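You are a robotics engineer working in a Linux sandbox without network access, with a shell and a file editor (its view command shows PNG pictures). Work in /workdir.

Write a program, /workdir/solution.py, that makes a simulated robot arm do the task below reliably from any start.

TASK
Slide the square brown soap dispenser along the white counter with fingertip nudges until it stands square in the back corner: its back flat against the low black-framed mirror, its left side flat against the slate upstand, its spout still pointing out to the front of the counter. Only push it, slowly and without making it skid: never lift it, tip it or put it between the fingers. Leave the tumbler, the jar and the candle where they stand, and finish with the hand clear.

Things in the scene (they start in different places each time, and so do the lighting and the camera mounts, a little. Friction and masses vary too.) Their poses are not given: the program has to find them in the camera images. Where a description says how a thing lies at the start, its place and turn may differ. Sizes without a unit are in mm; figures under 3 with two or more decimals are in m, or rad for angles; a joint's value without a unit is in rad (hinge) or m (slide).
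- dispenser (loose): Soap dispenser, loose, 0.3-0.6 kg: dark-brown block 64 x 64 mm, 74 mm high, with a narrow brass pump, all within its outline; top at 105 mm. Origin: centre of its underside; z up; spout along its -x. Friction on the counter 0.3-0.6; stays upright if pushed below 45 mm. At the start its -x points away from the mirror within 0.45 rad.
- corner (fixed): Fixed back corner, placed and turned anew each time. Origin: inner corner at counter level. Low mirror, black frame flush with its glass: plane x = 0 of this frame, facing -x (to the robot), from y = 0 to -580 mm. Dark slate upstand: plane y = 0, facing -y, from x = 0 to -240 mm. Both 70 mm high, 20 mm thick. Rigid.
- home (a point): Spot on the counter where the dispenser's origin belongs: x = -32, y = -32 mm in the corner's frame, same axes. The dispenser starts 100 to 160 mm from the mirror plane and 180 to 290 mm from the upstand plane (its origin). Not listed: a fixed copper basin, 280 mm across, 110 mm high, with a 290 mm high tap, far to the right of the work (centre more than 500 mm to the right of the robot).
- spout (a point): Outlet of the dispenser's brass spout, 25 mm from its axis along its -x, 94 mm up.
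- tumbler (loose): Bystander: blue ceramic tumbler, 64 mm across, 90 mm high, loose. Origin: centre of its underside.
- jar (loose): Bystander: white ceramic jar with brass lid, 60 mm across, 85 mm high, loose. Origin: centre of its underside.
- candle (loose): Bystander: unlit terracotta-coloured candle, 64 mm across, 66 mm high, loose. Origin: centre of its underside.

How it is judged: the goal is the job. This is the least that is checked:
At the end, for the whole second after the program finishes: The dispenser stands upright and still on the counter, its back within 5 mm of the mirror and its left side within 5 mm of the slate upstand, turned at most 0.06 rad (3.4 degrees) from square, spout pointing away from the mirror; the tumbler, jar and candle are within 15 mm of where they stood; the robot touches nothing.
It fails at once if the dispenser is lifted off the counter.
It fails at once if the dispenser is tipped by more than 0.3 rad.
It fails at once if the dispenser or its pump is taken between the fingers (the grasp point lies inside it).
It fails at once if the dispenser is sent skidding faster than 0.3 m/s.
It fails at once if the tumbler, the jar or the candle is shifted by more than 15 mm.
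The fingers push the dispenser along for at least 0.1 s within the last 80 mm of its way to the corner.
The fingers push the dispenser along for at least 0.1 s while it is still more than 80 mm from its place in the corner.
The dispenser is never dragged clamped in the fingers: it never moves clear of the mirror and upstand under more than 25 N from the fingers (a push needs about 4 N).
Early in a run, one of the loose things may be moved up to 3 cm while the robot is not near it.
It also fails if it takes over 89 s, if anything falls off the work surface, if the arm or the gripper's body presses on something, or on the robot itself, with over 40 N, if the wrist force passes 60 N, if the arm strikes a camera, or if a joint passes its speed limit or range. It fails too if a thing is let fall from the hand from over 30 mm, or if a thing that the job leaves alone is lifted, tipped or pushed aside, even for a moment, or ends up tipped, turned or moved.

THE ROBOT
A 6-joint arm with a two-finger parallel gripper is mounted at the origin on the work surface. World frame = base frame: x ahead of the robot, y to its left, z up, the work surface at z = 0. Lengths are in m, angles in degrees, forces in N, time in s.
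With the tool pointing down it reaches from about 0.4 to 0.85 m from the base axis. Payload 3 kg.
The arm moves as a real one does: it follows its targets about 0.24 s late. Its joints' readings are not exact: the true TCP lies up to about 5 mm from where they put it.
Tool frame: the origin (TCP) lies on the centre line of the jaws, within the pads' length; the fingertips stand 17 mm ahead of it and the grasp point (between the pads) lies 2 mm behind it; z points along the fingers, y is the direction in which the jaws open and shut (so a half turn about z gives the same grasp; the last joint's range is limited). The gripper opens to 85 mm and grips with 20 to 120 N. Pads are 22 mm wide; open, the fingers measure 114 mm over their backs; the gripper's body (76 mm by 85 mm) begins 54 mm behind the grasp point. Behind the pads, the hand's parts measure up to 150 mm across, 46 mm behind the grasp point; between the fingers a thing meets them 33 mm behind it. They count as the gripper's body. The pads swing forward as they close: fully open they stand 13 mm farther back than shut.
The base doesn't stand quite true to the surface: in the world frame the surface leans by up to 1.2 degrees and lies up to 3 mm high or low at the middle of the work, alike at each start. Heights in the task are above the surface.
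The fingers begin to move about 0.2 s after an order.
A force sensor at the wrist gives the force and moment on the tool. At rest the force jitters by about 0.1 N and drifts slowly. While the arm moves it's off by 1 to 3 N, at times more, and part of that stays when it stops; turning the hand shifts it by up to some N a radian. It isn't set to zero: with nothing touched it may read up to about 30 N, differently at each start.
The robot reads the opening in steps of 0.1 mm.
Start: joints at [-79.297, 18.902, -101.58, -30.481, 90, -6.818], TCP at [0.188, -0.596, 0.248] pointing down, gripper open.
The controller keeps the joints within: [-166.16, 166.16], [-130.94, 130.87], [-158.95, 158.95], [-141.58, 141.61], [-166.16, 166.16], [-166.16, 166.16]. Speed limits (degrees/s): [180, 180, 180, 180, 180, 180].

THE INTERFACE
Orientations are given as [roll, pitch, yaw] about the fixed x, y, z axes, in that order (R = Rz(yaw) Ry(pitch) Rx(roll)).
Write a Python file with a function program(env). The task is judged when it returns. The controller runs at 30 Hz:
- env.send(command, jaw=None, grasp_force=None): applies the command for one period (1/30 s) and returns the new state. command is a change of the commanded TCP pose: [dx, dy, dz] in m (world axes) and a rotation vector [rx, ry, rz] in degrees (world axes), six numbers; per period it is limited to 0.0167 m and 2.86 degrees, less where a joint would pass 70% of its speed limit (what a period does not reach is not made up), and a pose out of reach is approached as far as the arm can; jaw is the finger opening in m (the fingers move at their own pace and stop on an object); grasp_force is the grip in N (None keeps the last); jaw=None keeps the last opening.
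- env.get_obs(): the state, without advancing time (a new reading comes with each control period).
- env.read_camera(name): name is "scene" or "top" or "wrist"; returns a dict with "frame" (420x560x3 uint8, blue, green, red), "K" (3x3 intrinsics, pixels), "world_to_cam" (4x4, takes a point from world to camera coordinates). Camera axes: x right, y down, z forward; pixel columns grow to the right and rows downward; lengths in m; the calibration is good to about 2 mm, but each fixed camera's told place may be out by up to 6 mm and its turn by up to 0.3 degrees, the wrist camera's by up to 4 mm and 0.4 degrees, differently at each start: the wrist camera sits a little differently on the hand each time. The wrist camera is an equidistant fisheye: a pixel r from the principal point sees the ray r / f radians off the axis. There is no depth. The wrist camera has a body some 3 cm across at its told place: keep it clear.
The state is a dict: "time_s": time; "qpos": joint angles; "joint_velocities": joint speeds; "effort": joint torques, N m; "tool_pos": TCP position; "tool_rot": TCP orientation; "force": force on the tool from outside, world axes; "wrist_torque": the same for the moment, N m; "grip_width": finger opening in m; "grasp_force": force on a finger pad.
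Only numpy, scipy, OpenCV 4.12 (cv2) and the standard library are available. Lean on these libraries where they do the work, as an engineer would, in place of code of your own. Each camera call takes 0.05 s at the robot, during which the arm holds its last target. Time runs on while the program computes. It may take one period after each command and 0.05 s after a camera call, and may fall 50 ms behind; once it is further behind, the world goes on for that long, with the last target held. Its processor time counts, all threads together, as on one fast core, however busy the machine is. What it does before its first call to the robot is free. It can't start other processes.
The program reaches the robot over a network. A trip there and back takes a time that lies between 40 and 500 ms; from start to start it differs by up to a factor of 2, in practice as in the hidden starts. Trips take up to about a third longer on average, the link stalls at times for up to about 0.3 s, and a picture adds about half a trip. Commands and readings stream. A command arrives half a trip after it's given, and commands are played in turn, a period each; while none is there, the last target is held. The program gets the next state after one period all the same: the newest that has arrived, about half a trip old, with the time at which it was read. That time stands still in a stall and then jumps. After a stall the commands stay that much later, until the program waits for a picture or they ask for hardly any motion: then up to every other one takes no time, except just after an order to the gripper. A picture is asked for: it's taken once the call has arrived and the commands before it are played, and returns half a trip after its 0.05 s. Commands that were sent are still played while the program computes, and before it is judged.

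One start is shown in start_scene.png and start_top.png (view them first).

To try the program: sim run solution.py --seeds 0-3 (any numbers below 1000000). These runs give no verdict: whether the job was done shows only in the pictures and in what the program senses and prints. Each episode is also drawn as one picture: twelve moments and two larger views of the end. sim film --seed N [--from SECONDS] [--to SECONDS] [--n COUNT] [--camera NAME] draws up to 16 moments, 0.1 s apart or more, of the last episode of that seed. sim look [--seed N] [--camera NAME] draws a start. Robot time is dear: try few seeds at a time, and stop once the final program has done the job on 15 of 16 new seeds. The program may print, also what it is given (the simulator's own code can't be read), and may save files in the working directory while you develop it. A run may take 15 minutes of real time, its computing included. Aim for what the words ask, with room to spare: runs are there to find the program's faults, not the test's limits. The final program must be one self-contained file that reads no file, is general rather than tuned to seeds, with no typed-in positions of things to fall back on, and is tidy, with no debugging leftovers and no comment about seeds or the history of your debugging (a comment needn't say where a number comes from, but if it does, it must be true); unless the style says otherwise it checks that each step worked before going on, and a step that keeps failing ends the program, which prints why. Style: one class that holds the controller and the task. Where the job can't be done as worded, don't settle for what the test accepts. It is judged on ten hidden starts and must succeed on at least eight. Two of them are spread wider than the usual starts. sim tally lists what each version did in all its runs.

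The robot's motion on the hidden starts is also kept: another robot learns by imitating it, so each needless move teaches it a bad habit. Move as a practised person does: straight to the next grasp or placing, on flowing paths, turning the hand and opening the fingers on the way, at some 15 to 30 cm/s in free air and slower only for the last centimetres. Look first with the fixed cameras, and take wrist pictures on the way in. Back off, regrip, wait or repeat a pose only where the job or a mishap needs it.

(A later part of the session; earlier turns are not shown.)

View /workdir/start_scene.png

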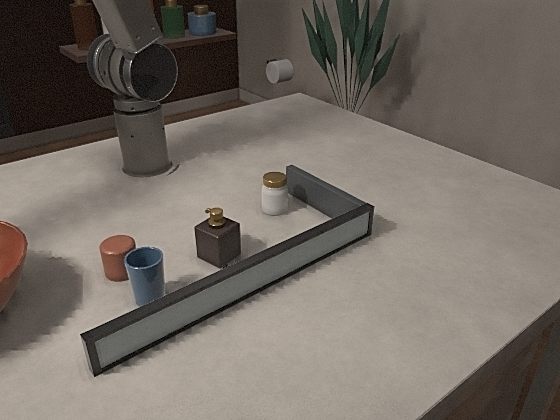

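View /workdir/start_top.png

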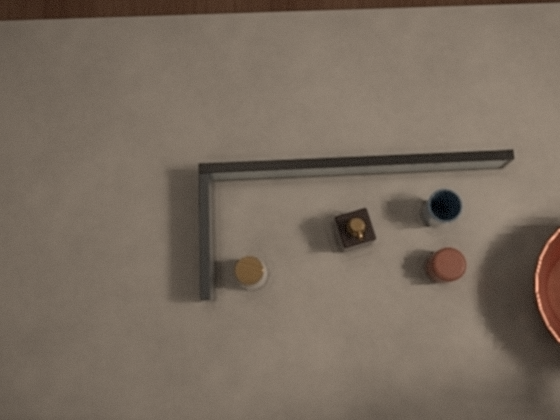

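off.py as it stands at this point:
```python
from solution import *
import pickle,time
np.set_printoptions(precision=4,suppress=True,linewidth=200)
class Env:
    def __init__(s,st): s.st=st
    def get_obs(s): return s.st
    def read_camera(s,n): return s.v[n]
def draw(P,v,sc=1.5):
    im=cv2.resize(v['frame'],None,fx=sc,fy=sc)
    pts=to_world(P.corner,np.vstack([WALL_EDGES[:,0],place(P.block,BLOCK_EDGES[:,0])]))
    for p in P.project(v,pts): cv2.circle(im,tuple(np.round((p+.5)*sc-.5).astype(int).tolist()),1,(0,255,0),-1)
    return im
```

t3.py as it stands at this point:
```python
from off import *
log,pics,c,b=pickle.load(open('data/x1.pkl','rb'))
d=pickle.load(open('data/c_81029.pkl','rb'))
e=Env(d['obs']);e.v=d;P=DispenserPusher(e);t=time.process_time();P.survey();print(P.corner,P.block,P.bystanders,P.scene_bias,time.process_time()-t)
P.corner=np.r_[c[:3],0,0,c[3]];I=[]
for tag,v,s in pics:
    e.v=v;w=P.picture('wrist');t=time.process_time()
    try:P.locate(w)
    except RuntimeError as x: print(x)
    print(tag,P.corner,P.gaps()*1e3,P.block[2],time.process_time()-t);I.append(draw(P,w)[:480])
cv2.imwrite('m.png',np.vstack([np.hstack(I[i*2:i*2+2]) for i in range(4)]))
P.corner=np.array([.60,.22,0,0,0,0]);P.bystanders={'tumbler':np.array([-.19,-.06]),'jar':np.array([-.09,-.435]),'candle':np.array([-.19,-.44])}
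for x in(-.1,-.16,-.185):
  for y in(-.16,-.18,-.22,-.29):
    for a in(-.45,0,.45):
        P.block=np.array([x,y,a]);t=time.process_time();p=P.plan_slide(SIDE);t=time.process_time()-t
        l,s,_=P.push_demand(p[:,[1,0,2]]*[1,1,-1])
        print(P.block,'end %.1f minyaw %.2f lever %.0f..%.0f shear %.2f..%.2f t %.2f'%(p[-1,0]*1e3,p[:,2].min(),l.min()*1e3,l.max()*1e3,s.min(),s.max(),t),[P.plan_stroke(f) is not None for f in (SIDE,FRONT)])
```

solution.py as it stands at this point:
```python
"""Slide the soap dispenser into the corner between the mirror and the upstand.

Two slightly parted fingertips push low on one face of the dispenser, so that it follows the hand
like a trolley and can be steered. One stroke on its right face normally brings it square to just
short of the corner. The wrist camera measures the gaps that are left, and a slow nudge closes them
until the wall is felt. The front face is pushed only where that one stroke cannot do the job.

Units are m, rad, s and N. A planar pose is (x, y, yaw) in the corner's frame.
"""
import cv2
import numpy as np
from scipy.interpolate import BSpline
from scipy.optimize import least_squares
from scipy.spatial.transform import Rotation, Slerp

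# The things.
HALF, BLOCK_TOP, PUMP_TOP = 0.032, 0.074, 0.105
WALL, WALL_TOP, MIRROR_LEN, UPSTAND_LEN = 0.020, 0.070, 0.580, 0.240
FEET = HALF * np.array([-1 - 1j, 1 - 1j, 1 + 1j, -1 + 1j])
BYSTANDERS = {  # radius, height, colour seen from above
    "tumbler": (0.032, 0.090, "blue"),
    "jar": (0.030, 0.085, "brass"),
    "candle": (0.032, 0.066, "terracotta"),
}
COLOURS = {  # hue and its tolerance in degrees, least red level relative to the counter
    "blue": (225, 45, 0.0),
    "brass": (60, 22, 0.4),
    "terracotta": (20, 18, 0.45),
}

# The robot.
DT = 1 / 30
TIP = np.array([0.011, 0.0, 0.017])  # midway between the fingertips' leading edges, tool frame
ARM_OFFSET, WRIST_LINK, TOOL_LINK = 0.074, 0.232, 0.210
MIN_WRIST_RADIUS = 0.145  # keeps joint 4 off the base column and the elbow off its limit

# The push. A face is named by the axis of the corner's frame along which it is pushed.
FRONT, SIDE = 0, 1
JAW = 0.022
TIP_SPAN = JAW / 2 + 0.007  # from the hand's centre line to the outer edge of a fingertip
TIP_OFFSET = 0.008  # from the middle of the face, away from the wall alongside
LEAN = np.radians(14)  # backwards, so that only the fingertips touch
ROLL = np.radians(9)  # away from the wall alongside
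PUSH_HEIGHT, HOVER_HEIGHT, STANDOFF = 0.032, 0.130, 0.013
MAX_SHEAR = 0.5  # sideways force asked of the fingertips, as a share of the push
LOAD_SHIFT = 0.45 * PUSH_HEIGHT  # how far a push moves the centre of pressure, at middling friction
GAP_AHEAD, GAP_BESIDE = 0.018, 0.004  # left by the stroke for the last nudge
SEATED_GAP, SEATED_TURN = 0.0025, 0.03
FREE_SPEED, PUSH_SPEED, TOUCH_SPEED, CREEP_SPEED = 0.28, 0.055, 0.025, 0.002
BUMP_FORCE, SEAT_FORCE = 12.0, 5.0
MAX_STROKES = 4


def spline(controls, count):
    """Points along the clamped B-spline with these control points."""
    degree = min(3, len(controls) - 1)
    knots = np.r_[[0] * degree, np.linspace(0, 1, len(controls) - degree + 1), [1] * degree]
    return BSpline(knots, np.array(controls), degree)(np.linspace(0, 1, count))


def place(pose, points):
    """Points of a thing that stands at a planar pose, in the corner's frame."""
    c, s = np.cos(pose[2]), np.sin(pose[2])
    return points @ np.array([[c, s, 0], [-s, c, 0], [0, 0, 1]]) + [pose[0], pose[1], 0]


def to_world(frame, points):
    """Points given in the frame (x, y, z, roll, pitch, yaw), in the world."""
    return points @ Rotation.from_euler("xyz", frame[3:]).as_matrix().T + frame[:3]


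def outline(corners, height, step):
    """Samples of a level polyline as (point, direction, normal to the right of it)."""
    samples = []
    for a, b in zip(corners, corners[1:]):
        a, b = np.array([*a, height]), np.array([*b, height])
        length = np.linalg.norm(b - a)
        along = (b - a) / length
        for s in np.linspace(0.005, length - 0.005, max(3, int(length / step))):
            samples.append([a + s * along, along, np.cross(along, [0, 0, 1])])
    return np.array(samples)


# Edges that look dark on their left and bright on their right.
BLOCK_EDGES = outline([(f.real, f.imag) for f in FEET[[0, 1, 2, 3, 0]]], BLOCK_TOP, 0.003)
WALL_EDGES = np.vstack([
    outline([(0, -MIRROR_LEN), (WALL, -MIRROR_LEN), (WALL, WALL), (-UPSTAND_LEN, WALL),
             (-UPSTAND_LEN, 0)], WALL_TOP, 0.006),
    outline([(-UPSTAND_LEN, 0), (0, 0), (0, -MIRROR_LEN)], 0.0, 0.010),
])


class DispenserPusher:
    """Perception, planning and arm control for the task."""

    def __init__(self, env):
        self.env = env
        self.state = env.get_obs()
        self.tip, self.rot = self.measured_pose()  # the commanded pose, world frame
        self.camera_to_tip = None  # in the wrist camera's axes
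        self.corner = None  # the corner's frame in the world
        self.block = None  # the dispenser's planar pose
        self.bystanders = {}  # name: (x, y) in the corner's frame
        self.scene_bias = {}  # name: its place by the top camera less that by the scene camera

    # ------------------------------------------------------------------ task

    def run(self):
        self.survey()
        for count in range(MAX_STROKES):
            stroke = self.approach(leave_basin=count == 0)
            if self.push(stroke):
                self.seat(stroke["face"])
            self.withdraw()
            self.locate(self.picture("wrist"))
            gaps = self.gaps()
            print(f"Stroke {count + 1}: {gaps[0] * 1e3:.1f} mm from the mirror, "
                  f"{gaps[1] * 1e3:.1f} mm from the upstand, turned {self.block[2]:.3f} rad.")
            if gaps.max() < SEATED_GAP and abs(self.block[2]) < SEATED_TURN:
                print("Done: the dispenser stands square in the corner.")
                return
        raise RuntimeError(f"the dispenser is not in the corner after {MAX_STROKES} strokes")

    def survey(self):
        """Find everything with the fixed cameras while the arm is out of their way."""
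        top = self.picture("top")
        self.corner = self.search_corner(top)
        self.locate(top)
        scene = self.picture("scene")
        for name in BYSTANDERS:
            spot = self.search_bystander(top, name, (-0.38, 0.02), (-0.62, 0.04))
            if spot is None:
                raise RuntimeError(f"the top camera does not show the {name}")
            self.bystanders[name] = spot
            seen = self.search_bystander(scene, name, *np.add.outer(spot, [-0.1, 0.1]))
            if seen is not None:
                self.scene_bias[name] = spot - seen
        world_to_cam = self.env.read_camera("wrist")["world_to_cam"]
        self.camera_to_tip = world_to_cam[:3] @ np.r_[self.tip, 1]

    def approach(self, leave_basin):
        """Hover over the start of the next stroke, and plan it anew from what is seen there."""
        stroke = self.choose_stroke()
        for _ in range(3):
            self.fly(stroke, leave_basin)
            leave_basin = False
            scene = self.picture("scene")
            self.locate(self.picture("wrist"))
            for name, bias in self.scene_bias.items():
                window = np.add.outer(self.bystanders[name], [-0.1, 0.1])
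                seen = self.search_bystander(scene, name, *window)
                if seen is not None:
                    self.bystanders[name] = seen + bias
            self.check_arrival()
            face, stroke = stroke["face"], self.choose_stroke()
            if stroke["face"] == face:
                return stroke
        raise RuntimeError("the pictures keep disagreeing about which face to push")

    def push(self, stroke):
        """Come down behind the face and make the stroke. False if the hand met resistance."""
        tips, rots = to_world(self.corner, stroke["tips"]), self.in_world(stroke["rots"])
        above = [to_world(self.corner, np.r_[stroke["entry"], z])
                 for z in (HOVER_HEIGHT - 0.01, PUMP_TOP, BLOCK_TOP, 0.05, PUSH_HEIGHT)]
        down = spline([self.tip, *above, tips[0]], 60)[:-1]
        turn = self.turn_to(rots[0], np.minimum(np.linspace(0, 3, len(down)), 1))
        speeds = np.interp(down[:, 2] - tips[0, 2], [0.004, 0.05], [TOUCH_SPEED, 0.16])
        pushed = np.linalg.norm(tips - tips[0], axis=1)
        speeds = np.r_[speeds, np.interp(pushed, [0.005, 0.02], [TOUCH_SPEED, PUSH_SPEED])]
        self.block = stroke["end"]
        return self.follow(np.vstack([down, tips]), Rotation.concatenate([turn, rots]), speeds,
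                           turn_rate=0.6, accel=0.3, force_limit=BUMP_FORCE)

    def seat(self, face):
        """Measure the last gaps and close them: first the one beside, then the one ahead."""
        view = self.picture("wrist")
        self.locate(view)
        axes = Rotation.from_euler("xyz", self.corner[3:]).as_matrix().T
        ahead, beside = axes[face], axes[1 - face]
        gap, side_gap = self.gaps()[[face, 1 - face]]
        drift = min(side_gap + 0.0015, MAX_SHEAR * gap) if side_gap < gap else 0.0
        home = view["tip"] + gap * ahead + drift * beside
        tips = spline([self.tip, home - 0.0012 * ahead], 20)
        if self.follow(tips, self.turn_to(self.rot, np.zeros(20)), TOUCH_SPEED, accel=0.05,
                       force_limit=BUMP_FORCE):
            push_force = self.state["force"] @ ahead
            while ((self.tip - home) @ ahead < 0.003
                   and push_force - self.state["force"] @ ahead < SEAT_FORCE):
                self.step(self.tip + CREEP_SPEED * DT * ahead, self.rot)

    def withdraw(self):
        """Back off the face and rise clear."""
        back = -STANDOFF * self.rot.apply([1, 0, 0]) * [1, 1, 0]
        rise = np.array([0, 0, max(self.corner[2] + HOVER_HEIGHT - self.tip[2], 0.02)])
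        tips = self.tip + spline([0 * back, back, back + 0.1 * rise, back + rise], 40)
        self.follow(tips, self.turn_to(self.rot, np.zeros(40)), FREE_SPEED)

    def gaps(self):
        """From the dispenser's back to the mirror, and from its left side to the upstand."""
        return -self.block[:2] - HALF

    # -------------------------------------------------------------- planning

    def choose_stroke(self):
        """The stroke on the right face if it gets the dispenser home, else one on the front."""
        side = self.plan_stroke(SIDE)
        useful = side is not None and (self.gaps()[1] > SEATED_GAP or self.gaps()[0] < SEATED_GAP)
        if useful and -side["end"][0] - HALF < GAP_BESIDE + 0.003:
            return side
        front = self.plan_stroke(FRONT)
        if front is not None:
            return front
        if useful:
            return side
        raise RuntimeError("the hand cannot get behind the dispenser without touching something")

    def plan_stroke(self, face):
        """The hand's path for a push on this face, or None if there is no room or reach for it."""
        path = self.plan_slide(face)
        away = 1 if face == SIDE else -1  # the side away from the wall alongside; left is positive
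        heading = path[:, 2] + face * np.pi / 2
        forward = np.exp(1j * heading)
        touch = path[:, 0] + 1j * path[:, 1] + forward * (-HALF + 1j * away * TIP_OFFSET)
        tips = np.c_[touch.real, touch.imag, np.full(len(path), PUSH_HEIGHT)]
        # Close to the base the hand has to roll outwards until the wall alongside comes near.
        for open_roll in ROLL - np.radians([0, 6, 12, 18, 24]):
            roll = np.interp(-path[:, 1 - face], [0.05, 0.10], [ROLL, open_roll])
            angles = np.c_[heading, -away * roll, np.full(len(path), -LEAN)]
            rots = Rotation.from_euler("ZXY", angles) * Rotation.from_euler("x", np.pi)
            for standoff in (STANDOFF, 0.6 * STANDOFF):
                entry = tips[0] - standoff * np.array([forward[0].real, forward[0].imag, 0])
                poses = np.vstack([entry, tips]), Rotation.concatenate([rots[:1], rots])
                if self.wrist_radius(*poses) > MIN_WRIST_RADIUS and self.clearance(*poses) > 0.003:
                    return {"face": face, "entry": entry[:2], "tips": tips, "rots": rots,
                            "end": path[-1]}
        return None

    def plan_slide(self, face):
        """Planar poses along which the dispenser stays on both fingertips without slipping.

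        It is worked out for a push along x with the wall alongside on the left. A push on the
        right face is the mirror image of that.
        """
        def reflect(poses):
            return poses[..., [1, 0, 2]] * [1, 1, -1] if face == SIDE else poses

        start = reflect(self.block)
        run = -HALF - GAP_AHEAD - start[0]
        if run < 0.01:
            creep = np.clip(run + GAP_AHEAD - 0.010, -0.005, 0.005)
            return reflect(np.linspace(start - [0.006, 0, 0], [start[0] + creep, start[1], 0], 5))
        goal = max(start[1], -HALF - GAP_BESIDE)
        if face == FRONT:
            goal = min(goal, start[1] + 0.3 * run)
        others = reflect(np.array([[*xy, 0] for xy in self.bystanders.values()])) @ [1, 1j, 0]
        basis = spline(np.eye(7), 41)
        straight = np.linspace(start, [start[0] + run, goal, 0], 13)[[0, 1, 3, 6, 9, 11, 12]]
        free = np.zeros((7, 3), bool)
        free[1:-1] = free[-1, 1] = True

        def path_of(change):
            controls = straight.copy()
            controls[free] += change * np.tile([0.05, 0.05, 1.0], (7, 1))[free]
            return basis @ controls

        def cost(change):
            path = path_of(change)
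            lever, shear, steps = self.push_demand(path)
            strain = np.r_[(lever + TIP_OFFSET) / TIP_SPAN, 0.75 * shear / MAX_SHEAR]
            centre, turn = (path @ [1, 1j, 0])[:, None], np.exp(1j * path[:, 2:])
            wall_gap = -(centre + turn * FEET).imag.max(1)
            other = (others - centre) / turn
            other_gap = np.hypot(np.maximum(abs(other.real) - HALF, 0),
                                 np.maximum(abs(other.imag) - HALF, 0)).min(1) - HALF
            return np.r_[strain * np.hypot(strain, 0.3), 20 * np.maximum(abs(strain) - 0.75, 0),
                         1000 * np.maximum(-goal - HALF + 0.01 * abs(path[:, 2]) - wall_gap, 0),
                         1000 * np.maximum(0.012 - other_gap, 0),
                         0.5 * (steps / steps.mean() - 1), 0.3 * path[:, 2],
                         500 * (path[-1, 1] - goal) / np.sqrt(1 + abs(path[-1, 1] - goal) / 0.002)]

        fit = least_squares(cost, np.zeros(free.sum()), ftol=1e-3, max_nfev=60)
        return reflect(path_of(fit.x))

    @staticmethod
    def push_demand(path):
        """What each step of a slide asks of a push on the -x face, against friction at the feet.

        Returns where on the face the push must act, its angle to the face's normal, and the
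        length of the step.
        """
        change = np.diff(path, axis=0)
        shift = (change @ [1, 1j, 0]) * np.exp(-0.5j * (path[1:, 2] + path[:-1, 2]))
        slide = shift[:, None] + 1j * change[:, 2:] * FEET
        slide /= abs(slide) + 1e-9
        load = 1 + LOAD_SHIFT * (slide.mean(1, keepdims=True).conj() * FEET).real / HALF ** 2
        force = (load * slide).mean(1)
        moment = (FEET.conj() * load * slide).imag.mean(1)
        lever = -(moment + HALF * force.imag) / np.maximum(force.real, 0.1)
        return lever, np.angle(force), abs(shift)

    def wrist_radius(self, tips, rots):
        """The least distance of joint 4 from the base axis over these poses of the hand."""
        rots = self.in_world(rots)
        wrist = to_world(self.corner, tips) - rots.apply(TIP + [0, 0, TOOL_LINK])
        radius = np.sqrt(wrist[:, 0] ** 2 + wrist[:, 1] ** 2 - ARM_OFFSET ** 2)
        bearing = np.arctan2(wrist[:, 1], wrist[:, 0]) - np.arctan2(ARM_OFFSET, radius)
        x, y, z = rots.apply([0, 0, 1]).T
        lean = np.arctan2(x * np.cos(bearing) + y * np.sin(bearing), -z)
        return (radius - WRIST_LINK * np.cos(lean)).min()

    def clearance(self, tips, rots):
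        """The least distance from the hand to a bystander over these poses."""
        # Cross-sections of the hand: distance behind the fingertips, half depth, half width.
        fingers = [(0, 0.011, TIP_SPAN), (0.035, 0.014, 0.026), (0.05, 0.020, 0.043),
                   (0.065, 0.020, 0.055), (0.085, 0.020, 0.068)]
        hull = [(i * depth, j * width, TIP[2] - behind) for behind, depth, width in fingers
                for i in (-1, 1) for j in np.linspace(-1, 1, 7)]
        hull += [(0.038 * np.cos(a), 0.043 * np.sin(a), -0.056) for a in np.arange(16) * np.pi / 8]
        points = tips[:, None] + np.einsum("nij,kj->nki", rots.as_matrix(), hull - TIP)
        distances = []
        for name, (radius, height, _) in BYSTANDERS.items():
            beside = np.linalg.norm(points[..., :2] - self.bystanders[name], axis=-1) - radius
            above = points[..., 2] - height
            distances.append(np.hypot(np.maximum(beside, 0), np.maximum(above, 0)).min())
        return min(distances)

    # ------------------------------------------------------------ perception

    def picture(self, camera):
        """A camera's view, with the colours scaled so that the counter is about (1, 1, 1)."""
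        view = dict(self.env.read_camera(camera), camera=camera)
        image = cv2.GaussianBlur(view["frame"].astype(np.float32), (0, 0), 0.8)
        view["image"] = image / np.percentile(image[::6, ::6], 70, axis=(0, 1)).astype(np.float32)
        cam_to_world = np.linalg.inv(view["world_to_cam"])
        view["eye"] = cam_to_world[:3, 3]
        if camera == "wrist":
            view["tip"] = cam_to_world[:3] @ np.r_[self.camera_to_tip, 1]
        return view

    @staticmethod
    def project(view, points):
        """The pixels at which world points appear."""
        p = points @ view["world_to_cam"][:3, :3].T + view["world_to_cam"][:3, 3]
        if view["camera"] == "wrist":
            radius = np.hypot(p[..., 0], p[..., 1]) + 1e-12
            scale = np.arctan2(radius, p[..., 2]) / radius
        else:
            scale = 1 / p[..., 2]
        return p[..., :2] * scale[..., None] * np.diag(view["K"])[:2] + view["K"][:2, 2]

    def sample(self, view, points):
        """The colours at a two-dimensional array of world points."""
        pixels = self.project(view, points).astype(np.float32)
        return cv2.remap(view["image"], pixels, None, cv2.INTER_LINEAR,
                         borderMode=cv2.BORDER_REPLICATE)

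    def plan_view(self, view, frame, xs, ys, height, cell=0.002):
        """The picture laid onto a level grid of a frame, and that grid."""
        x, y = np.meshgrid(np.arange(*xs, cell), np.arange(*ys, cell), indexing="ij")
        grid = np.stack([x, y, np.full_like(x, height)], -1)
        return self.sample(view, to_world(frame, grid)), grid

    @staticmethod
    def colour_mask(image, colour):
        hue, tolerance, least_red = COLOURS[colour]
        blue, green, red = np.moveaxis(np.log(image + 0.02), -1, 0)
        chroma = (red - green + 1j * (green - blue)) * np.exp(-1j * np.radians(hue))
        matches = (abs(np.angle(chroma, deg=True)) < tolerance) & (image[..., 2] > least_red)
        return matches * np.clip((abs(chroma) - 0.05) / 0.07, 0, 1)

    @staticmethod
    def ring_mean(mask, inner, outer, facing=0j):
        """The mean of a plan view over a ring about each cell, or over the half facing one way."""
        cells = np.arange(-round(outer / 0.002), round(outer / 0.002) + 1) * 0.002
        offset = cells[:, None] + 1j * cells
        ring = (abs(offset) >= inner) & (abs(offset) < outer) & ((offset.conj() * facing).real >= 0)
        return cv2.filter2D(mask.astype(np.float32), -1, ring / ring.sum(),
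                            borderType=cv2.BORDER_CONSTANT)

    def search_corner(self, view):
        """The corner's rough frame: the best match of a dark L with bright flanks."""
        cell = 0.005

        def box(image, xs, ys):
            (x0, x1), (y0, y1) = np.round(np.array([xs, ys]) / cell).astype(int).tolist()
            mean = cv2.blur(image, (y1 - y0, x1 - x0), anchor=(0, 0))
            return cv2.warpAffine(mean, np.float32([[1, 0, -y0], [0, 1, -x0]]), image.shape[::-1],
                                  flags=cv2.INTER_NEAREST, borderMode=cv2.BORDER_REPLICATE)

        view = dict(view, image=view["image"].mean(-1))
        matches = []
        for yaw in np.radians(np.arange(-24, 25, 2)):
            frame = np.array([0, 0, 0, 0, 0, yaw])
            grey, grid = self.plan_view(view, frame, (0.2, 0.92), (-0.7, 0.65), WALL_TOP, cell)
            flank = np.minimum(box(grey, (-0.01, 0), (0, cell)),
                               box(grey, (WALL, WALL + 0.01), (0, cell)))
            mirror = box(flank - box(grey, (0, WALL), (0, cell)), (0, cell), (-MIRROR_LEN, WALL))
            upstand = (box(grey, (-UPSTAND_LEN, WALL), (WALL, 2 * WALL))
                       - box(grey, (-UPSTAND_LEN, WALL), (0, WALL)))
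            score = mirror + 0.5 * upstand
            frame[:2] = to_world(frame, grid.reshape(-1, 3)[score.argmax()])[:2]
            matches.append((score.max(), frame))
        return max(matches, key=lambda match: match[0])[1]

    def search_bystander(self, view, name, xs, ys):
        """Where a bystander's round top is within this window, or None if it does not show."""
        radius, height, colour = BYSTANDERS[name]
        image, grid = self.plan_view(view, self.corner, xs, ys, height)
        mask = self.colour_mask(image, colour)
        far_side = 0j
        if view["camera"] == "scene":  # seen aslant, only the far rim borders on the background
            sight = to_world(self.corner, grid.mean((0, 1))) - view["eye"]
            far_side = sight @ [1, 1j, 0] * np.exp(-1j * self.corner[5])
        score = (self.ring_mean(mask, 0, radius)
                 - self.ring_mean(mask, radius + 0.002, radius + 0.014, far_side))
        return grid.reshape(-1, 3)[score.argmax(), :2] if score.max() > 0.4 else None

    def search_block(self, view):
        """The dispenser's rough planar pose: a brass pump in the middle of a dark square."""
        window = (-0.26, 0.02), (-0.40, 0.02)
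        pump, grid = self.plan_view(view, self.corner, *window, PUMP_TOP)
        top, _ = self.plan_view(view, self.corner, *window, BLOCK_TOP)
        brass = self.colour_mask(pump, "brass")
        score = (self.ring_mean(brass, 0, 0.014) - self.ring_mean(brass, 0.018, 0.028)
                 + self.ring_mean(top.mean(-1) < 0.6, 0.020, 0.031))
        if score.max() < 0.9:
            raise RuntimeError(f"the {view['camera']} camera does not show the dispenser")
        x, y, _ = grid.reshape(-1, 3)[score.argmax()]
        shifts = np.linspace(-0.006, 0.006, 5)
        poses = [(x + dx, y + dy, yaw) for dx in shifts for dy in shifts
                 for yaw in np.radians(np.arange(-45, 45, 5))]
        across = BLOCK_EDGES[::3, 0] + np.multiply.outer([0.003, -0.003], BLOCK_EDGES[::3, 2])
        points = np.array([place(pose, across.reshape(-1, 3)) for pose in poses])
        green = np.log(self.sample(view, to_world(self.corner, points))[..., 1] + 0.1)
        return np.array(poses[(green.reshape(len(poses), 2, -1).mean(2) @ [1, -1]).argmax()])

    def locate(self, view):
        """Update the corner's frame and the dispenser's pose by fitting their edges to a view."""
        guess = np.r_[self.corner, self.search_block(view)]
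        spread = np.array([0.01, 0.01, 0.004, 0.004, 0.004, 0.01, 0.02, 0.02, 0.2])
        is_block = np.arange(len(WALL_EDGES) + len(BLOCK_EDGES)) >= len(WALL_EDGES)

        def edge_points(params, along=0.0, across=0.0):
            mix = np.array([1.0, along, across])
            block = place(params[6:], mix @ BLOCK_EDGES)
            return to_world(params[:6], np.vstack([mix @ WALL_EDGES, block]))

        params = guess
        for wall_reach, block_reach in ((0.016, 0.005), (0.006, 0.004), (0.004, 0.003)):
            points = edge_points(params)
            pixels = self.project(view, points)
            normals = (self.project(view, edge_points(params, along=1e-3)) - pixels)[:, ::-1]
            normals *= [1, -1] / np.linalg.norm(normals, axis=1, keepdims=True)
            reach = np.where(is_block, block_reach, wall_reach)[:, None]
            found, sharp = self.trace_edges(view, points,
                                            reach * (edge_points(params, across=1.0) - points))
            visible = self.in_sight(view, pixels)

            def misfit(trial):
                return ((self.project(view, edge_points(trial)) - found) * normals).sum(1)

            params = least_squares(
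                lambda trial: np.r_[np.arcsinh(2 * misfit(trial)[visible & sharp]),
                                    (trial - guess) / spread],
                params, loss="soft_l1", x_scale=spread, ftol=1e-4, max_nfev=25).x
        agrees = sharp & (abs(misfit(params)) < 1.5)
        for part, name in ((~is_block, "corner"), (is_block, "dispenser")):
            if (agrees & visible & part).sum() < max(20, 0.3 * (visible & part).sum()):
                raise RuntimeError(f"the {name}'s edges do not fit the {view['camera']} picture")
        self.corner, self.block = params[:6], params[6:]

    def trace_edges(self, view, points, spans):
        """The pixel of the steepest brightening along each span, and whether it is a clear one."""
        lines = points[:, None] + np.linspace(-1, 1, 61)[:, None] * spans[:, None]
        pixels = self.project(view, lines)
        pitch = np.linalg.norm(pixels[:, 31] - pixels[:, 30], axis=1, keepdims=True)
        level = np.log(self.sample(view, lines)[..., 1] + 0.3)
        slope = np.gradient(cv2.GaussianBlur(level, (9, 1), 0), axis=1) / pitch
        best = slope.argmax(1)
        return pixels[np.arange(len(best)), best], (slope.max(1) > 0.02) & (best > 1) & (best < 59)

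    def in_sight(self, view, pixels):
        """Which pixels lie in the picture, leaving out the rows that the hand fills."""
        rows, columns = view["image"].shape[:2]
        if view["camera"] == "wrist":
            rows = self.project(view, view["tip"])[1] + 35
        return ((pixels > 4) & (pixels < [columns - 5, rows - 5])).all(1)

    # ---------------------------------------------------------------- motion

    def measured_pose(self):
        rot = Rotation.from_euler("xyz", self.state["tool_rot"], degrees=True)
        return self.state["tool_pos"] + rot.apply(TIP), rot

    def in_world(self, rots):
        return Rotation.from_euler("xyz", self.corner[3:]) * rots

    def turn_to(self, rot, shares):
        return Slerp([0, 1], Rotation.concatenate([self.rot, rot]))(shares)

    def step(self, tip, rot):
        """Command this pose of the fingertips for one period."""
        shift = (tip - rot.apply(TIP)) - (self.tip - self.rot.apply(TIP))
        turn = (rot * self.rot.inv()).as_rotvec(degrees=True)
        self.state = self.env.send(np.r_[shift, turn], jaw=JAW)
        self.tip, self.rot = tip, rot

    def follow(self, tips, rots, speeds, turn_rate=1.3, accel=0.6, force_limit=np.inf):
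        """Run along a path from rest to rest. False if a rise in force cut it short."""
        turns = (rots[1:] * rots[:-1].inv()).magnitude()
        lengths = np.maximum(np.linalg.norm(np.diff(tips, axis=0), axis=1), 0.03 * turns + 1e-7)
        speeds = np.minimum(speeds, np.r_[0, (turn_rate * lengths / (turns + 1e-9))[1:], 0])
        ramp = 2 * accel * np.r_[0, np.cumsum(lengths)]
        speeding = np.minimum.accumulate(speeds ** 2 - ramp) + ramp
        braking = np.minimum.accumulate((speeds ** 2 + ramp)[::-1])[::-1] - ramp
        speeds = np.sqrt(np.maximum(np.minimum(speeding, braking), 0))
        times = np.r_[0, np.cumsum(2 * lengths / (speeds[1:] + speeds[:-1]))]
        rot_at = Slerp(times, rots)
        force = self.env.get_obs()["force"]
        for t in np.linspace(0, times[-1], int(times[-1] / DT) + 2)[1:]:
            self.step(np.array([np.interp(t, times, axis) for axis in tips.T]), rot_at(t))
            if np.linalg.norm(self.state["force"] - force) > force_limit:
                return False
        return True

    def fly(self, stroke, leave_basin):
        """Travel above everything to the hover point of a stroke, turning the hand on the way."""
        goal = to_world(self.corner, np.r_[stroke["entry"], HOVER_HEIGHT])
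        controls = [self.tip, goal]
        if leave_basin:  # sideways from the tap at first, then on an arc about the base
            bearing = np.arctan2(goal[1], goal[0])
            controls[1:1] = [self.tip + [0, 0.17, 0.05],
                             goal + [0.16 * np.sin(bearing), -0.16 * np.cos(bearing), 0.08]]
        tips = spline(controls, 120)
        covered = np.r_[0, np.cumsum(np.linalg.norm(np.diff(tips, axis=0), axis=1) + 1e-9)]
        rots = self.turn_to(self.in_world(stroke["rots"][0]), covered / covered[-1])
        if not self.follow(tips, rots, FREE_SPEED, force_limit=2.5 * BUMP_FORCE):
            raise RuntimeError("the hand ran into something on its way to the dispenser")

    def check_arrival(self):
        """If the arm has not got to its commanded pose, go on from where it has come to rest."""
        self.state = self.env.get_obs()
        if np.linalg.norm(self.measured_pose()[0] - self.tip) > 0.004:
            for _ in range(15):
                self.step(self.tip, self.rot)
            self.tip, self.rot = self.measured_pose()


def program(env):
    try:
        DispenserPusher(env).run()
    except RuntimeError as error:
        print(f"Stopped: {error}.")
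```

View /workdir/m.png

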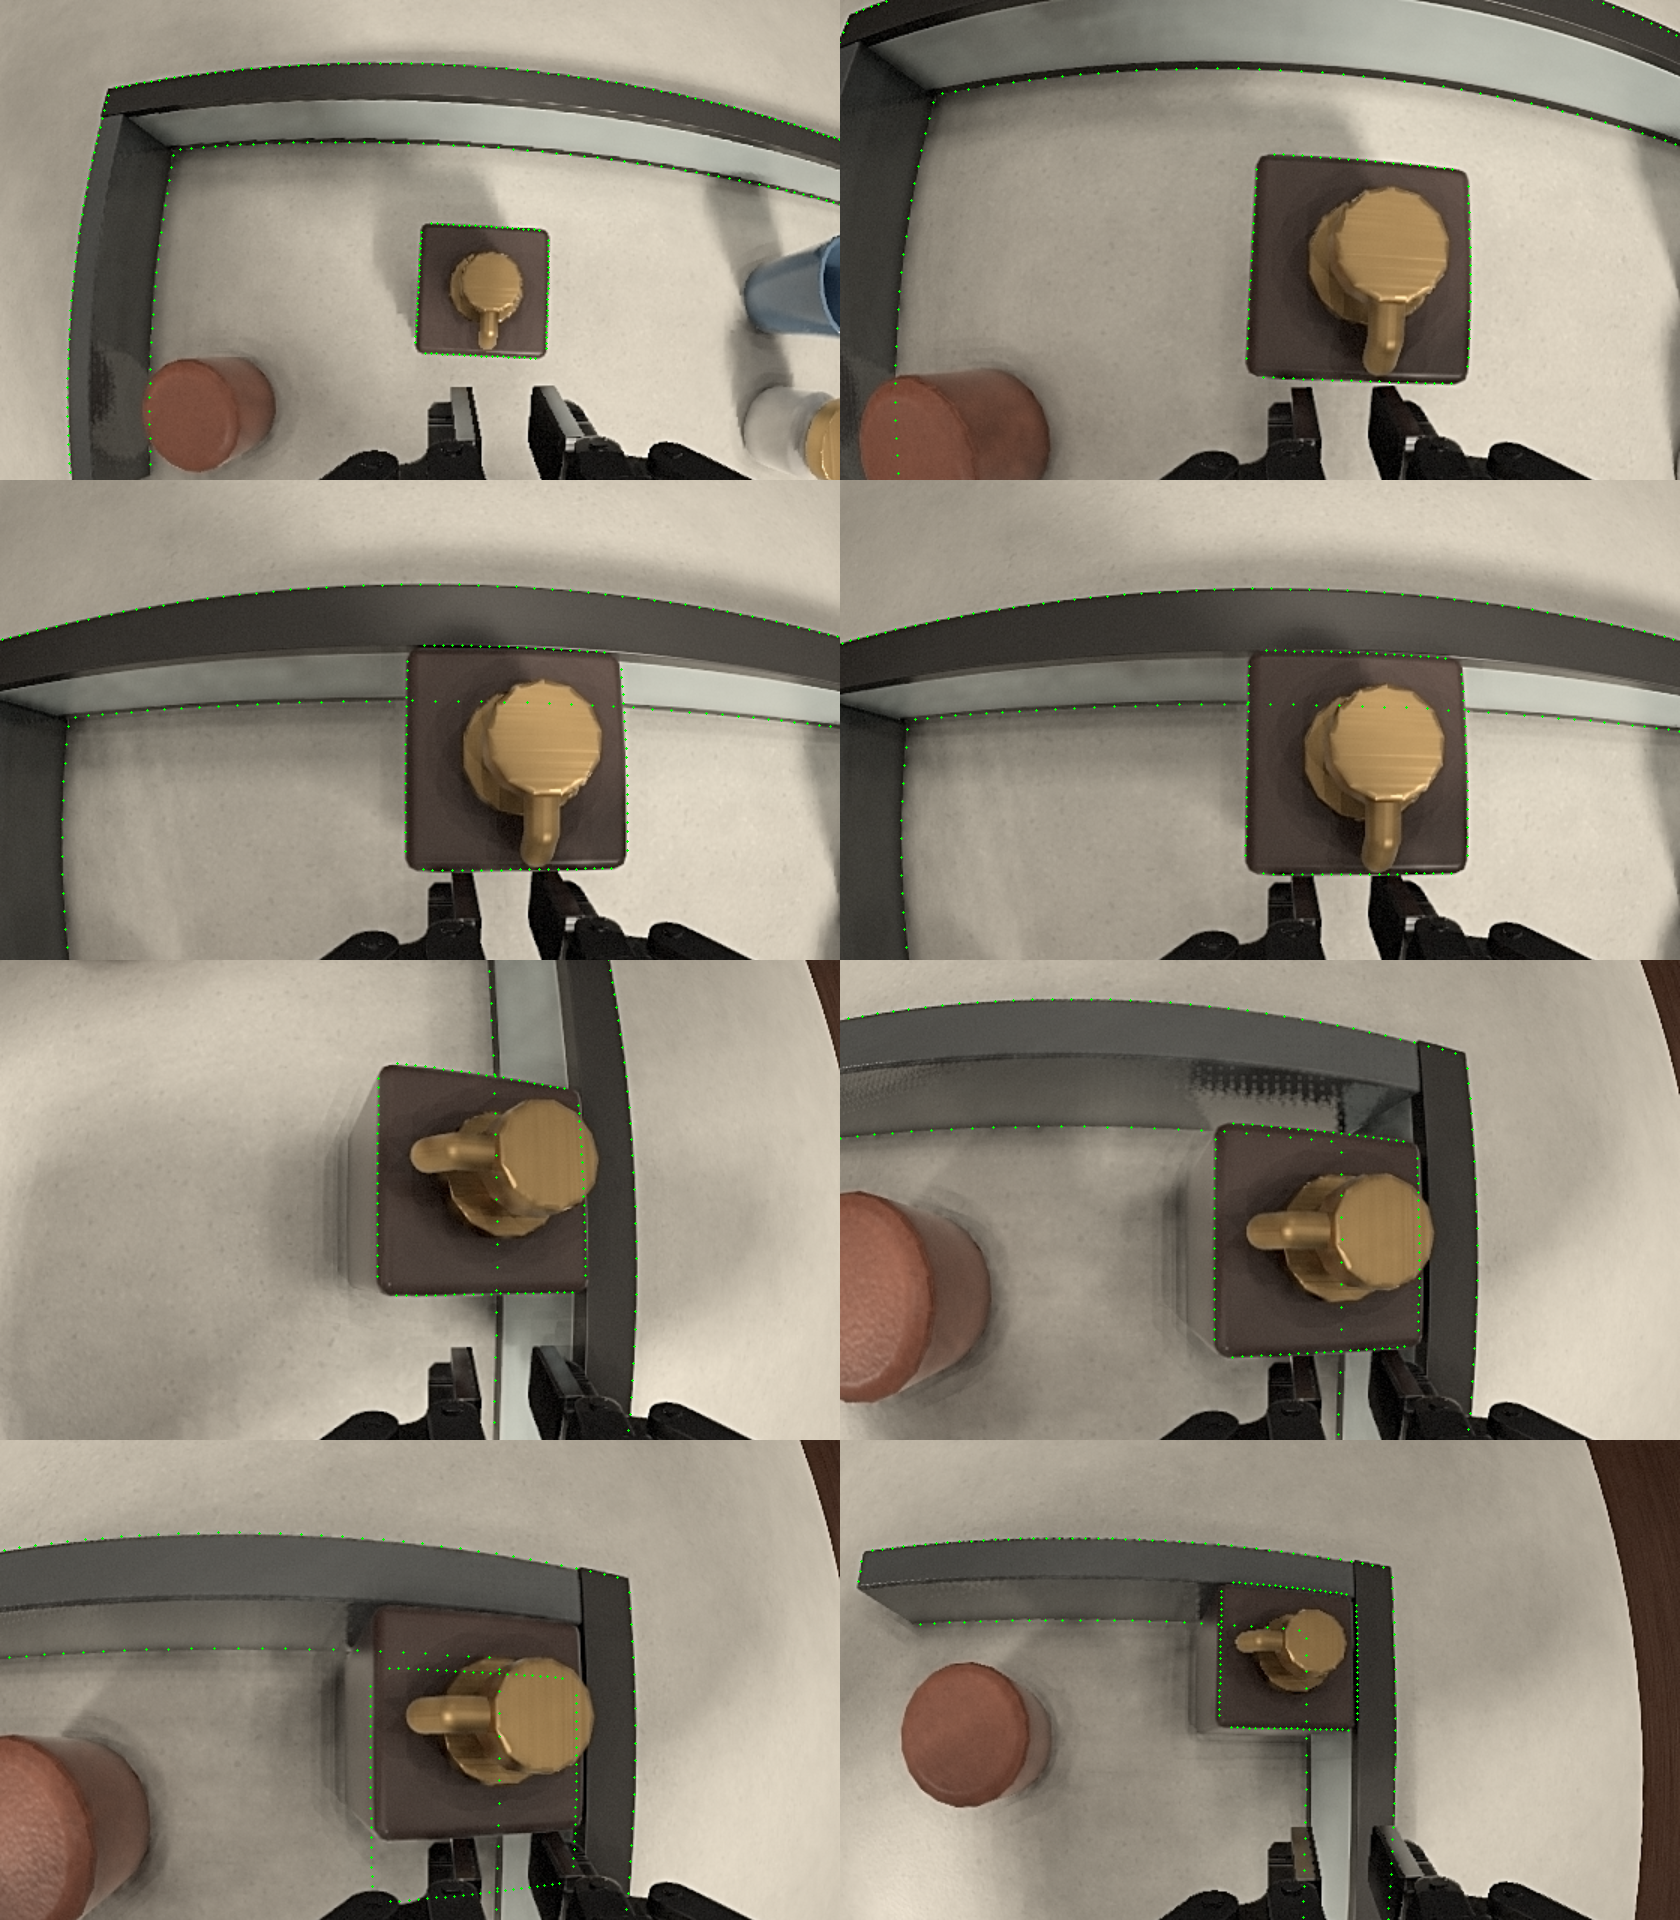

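```bash
cd /workdir; cat > t4.py <<'E'
from off import *
log,pics,c,b=pickle.load(open('data/x1.pkl','rb'))
z=lambda i,y,x:cv2.resize((255*(pics[i][1]['wrist']['frame'][y:y+130,x:x+190]/255.)**.6).astype(np.uint8),None,fx=4.5,fy=4.5,interpolation=cv2.INTER_CUBIC)
cv2.imwrite('m.png',np.vstack([np.hstack([z(3,60,250),z(0,40,50)]),np.hstack([z(6,70,240),z(7,70,220)])]))
E
python3 t4.py
```

View /workdir/m.png

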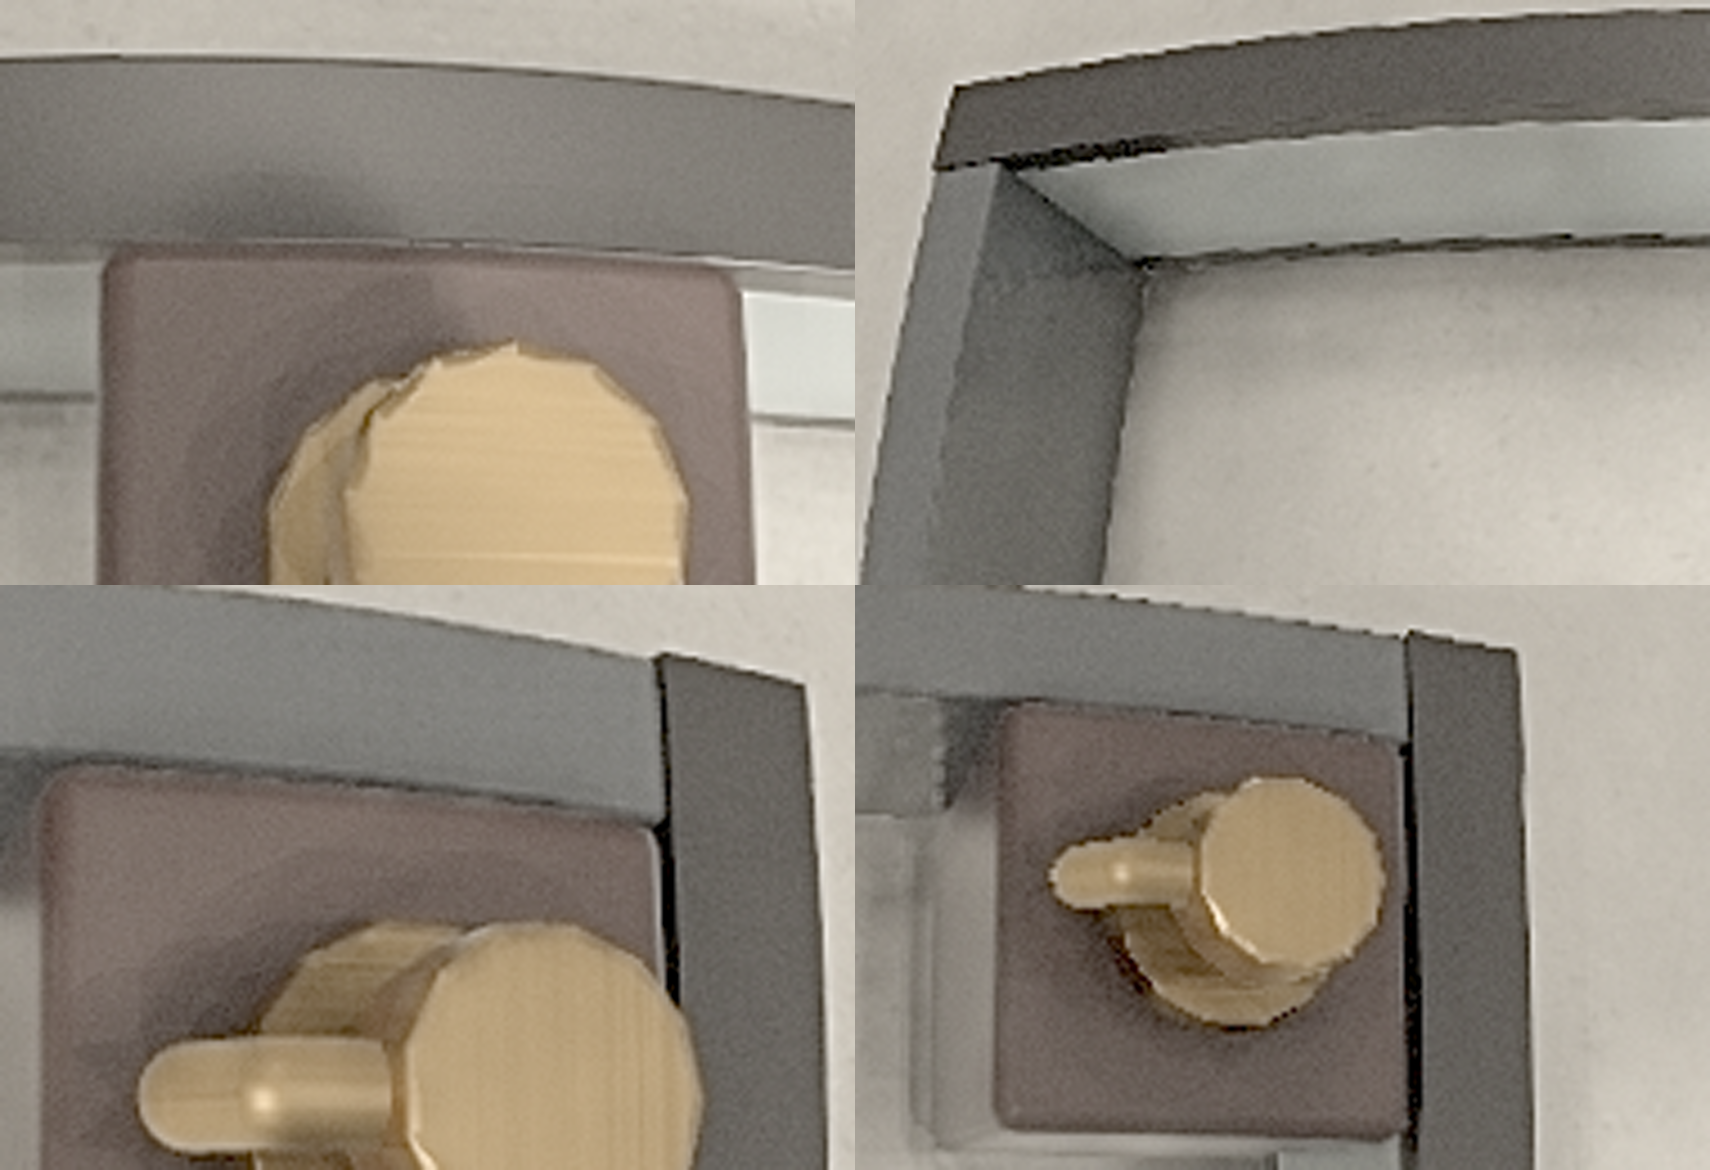

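```bash
cd /workdir; python3 - <<'E'
s=open('solution.py').read()
def rep(a,b):
    global s
    assert a in s,a
    s=s.replace(a,b)
rep("""# Edges that look dark on their left and bright on their right.
BLOCK_EDGES = outline([(f.real, f.imag) for f in FEET[[0, 1, 2, 3, 0]]], BLOCK_TOP, 0.003)
WALL_EDGES = np.vstack([
    outline([(0, -MIRROR_LEN), (WALL, -MIRROR_LEN), (WALL, WALL), (-UPSTAND_LEN, WALL),
             (-UPSTAND_LEN, 0)], WALL_TOP, 0.006),
""","""# Edges that look dark on their left and pale on their right. The block's rounded rim shows a
# little below its top, and the mirror's frame stands a little proud of the upstand.
BLOCK_EDGES = outline([(f.real, f.imag) for f in FEET[[0, 1, 2, 3, 0]]], BLOCK_TOP - 0.0025, 0.003)
WALL_EDGES = np.vstack([
    outline([(0, -MIRROR_LEN), (WALL, -MIRROR_LEN), (WALL, WALL)], WALL_TOP + 0.001, 0.006),
    outline([(0, WALL), (-UPSTAND_LEN, WALL), (-UPSTAND_LEN, 0)], WALL_TOP, 0.006),
""")
rep("""        green = np.log(self.sample(view, to_world(self.corner, points))[..., 1] + 0.1)
        return np.array(poses[(green.reshape""","""        pale = self.paleness(self.sample(view, to_world(self.corner, points)))
        return np.array(poses[(pale.reshape""")
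rep("""        return np.array(poses[(pale.reshape(len(poses), 2, -1).mean(2) @ [1, -1]).argmax()])""",
"""        outside, inside = np.split(pale, 2, axis=1)
        return np.array(poses[np.tanh((outside - inside) / 0.2).mean(1).argmax()])""")
rep("level = np.log(self.sample(view, lines)[..., 1] + 0.3)","level = self.paleness(self.sample(view, lines))")
rep("""    @staticmethod
    def ring_mean""","""    @staticmethod
    def paleness(image):
        \"\"\"Brightness less redness: the brown block is low in it even beside the dark walls.\"\"\"
        green, red = image[..., 1], image[..., 2]
        return green - 0.8 * np.log((red + 0.1) / (green + 0.1))

    @staticmethod
    def ring_mean""")
rep("""        score = (self.ring_mean(brass, 0, 0.014) - self.ring_mean(brass, 0.018, 0.028)
                 + self.ring_mean(top.mean(-1) < 0.6, 0.020, 0.031))""","""        score = (self.ring_mean(brass, 0, 0.014) - self.ring_mean(brass, 0.018, 0.028)
                 + self.ring_mean(self.paleness(top) < 0.55, 0.020, 0.031))""")
rep("shifts = np.linspace(-0.006, 0.006, 5)","shifts = np.linspace(-0.009, 0.009, 7)")
rep("""        free = np.zeros((7, 3), bool)""","""        straight[1, 1] = start[1] + run / 12 * np.tan(start[2])
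        straight[2:5, 2] = np.arctan2(goal - start[1], run) * np.array([0.7, 1.0, 0.7])
        straight[[1, 5], 2] = (2 * straight[[0, 6], 2] + straight[[2, 4], 2]) / 3
        free = np.zeros((7, 3), bool)""")
s=s.replace("straight","guess")
rep("[0, 6, 12, 18, 24]","[0, 6, 12, 18, 24, 30]")
open('solution.py','w').write(s)
E
export OMP_NUM_THREADS=1 OPENBLAS_NUM_THREADS=1; python3 t3.py
```

```text
[ 0.6532  0.1784 -0.0087 -0.0146  0.0289 -0.0807] [-0.1279 -0.1871 -0.4617] {'tumbler': array([-0.2  , -0.456]), 'jar': array([-0.172, -0.074]), 'candle': array([-0.084, -0.444])} {'tumbler': array([ 0.02, -0.  ]), 'jar': array([ 0.024, -0.014]), 'candle': array([ 0.014, -0.002])} 0.21310880399999999
hover [ 0.5845  0.2712 -0.0109 -0.0191  0.0158 -0.0779] [ 72.4385 191.6701] 0.0037246661314884444 0.05481300300000003
low [ 0.5851  0.2736 -0.0093 -0.0206  0.0167 -0.0791] [ 72.3022 193.3504] 0.009801483125990468 0.05300091200000001
near1 [ 0.5834  0.2722 -0.0076 -0.0168  0.0144 -0.0771] [  0.4911 188.5842] 0.0015434910081958044 0.06001658200000004
touch1 [ 0.5842  0.2742 -0.0099 -0.0213  0.0206 -0.0791] [  0.7331 191.1778] -0.0014047210507017642 0.05384131000000003
side [ 0.5901  0.2825 -0.0098 -0.0229  0.0154 -0.0807] [  1.8739 200.1495] 0.010601311032835016 0.06769586900000002
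near2 [ 0.5896  0.27   -0.0075 -0.0061  0.0093 -0.082 ] [ 0.6243 17.5862] 0.00740396090728218 0.06498865200000004
touch2 [ 0.5876  0.2682 -0.0033 -0.0059 -0.015  -0.0917] [ 0.0862 -2.0186] 0.01562513976194785 0.05470710500000009
end [ 0.5888  0.2675 -0.0026 -0.0027 -0.0162 -0.0915] [ 1.0027 -2.1052] 0.009373254585440522 0.055391897999999884
[-0.1  -0.16 -0.45] end -36.0 minyaw -0.45 lever -4..-3 shear 0.20..0.24 t 0.03 [True, True]
[-0.1  -0.16  0.  ] end -36.1 minyaw -0.49 lever -13..-0 shear -0.25..0.38 t 0.03 [True, True]
[-0.1  -0.16  0.45] end -36.1 minyaw -0.76 lever -14..1 shear -0.31..0.42 t 0.05 [True, True]
[-0.1  -0.18 -0.45] end -36.0 minyaw -0.45 lever -4..-3 shear 0.19..0.22 t 0.02 [True, True]
[-0.1  -0.18  0.  ] end -36.1 minyaw -0.41 lever -12..-1 shear -0.14..0.32 t 0.02 [True, True]
[-0.1  -0.18  0.45] end -36.1 minyaw -0.67 lever -19..0 shear -0.27..0.46 t 0.05 [True, True]
[-0.1  -0.22 -0.45] end -36.0 minyaw -0.45 lever -4..-2 shear 0.14..0.24 t 0.02 [True, True]
[-0.1  -0.22  0.  ] end -36.0 minyaw -0.28 lever -10..-3 shear 0.05..0.24 t 0.02 [True, True]
[-0.1  -0.22  0.45] end -36.1 minyaw -0.46 lever -13..-1 shear -0.26..0.31 t 0.03 [True, True]
[-0.1  -0.29 -0.45] end -36.0 minyaw -0.45 lever -5..-2 shear 0.10..0.25 t 0.02 [True, True]
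[-0.1  -0.29  0.  ] end -36.0 minyaw -0.16 lever -7..-4 shear 0.10..0.19 t 0.01 [True, True]
[-0.1  -0.29  0.45] end -36.0 minyaw -0.30 lever -11..-3 shear -0.17..0.24 t 0.02 [True, True]
[-0.16 -0.16 -0.45] end -36.1 minyaw -0.76 lever -12..1 shear 0.04..0.41 t 0.02 [True, False]
[-0.16 -0.16  0.  ] end -38.6 minyaw -0.69 lever -24..5 shear 0.07..0.52 t 0.04 [True, False]
[-0.16 -0.16  0.45] end -40.5 minyaw -0.65 lever -46..5 shear 0.42..0.62 t 0.03 [True, False]
[-0.16 -0.18 -0.45] end -36.1 minyaw -0.67 lever -11..-1 shear 0.10..0.35 t 0.02 [True, False]
[-0.16 -0.18  0.  ] end -36.0 minyaw -0.82 lever -15..1 shear -0.29..0.40 t 0.10 [True, False]
[-0.16 -0.18  0.45] end -36.6 minyaw -0.81 lever -29..6 shear -0.59..0.58 t 0.06 [True, False]
[-0.16 -0.22 -0.45] end -36.0 minyaw -0.52 lever -8..-2 shear 0.14..0.28 t 0.02 [True, False]
[-0.16 -0.22  0.  ] end -36.0 minyaw -0.66 lever -12..-1 shear -0.19..0.34 t 0.03 [True, False]
[-0.16 -0.22  0.45] end -36.1 minyaw -0.84 lever -15..1 shear -0.33..0.41 t 0.04 [True, False]
[-0.16 -0.29 -0.45] end -36.0 minyaw -0.45 lever -5..-3 shear 0.17..0.22 t 0.02 [True, False]
[-0.16 -0.29  0.  ] end -36.0 minyaw -0.44 lever -11..-2 shear 0.01..0.26 t 0.02 [True, False]
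[-0.16 -0.29  0.45] end -36.0 minyaw -0.58 lever -12..-2 shear -0.22..0.29 t 0.02 [True, True]
[-0.185 -0.16  -0.45 ] end -36.0 minyaw -0.76 lever -22..1 shear 0.03..0.51 t 0.12 [True, False]
[-0.185 -0.16   0.   ] end -37.7 minyaw -0.71 lever -31..5 shear -0.24..0.59 t 0.03 [True, False]
[-0.185 -0.16   0.45 ] end -39.3 minyaw -0.72 lever -53..6 shear 0.39..0.64 t 0.04 [True, False]
[-0.185 -0.18  -0.45 ] end -36.1 minyaw -0.80 lever -12..-0 shear 0.04..0.38 t 0.04 [True, False]
[-0.185 -0.18   0.   ] end -36.2 minyaw -1.03 lever -23..5 shear -0.51..0.57 t 0.14 [True, False]
[-0.185 -0.18   0.45 ] end -36.4 minyaw -0.68 lever -39..6 shear -0.65..0.60 t 0.10 [True, False]
[-0.185 -0.22  -0.45 ] end -36.0 minyaw -0.64 lever -10..-1 shear 0.13..0.31 t 0.04 [True, False]
[-0.185 -0.22   0.   ] end -36.0 minyaw -0.78 lever -13..-1 shear -0.22..0.36 t 0.04 [True, False]
[-0.185 -0.22   0.45 ] end -36.0 minyaw -0.97 lever -17..-1 shear -0.36..0.32 t 0.04 [True, False]
[-0.185 -0.29  -0.45 ] end -36.0 minyaw -0.45 lever -5..-3 shear 0.16..0.25 t 0.02 [True, False]
[-0.185 -0.29   0.   ] end -36.0 minyaw -0.55 lever -11..-2 shear -0.05..0.28 t 0.02 [True, False]
[-0.185 -0.29   0.45 ] end -36.0 minyaw -0.69 lever -12..-2 shear -0.23..0.31 t 0.03 [True, False]
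```

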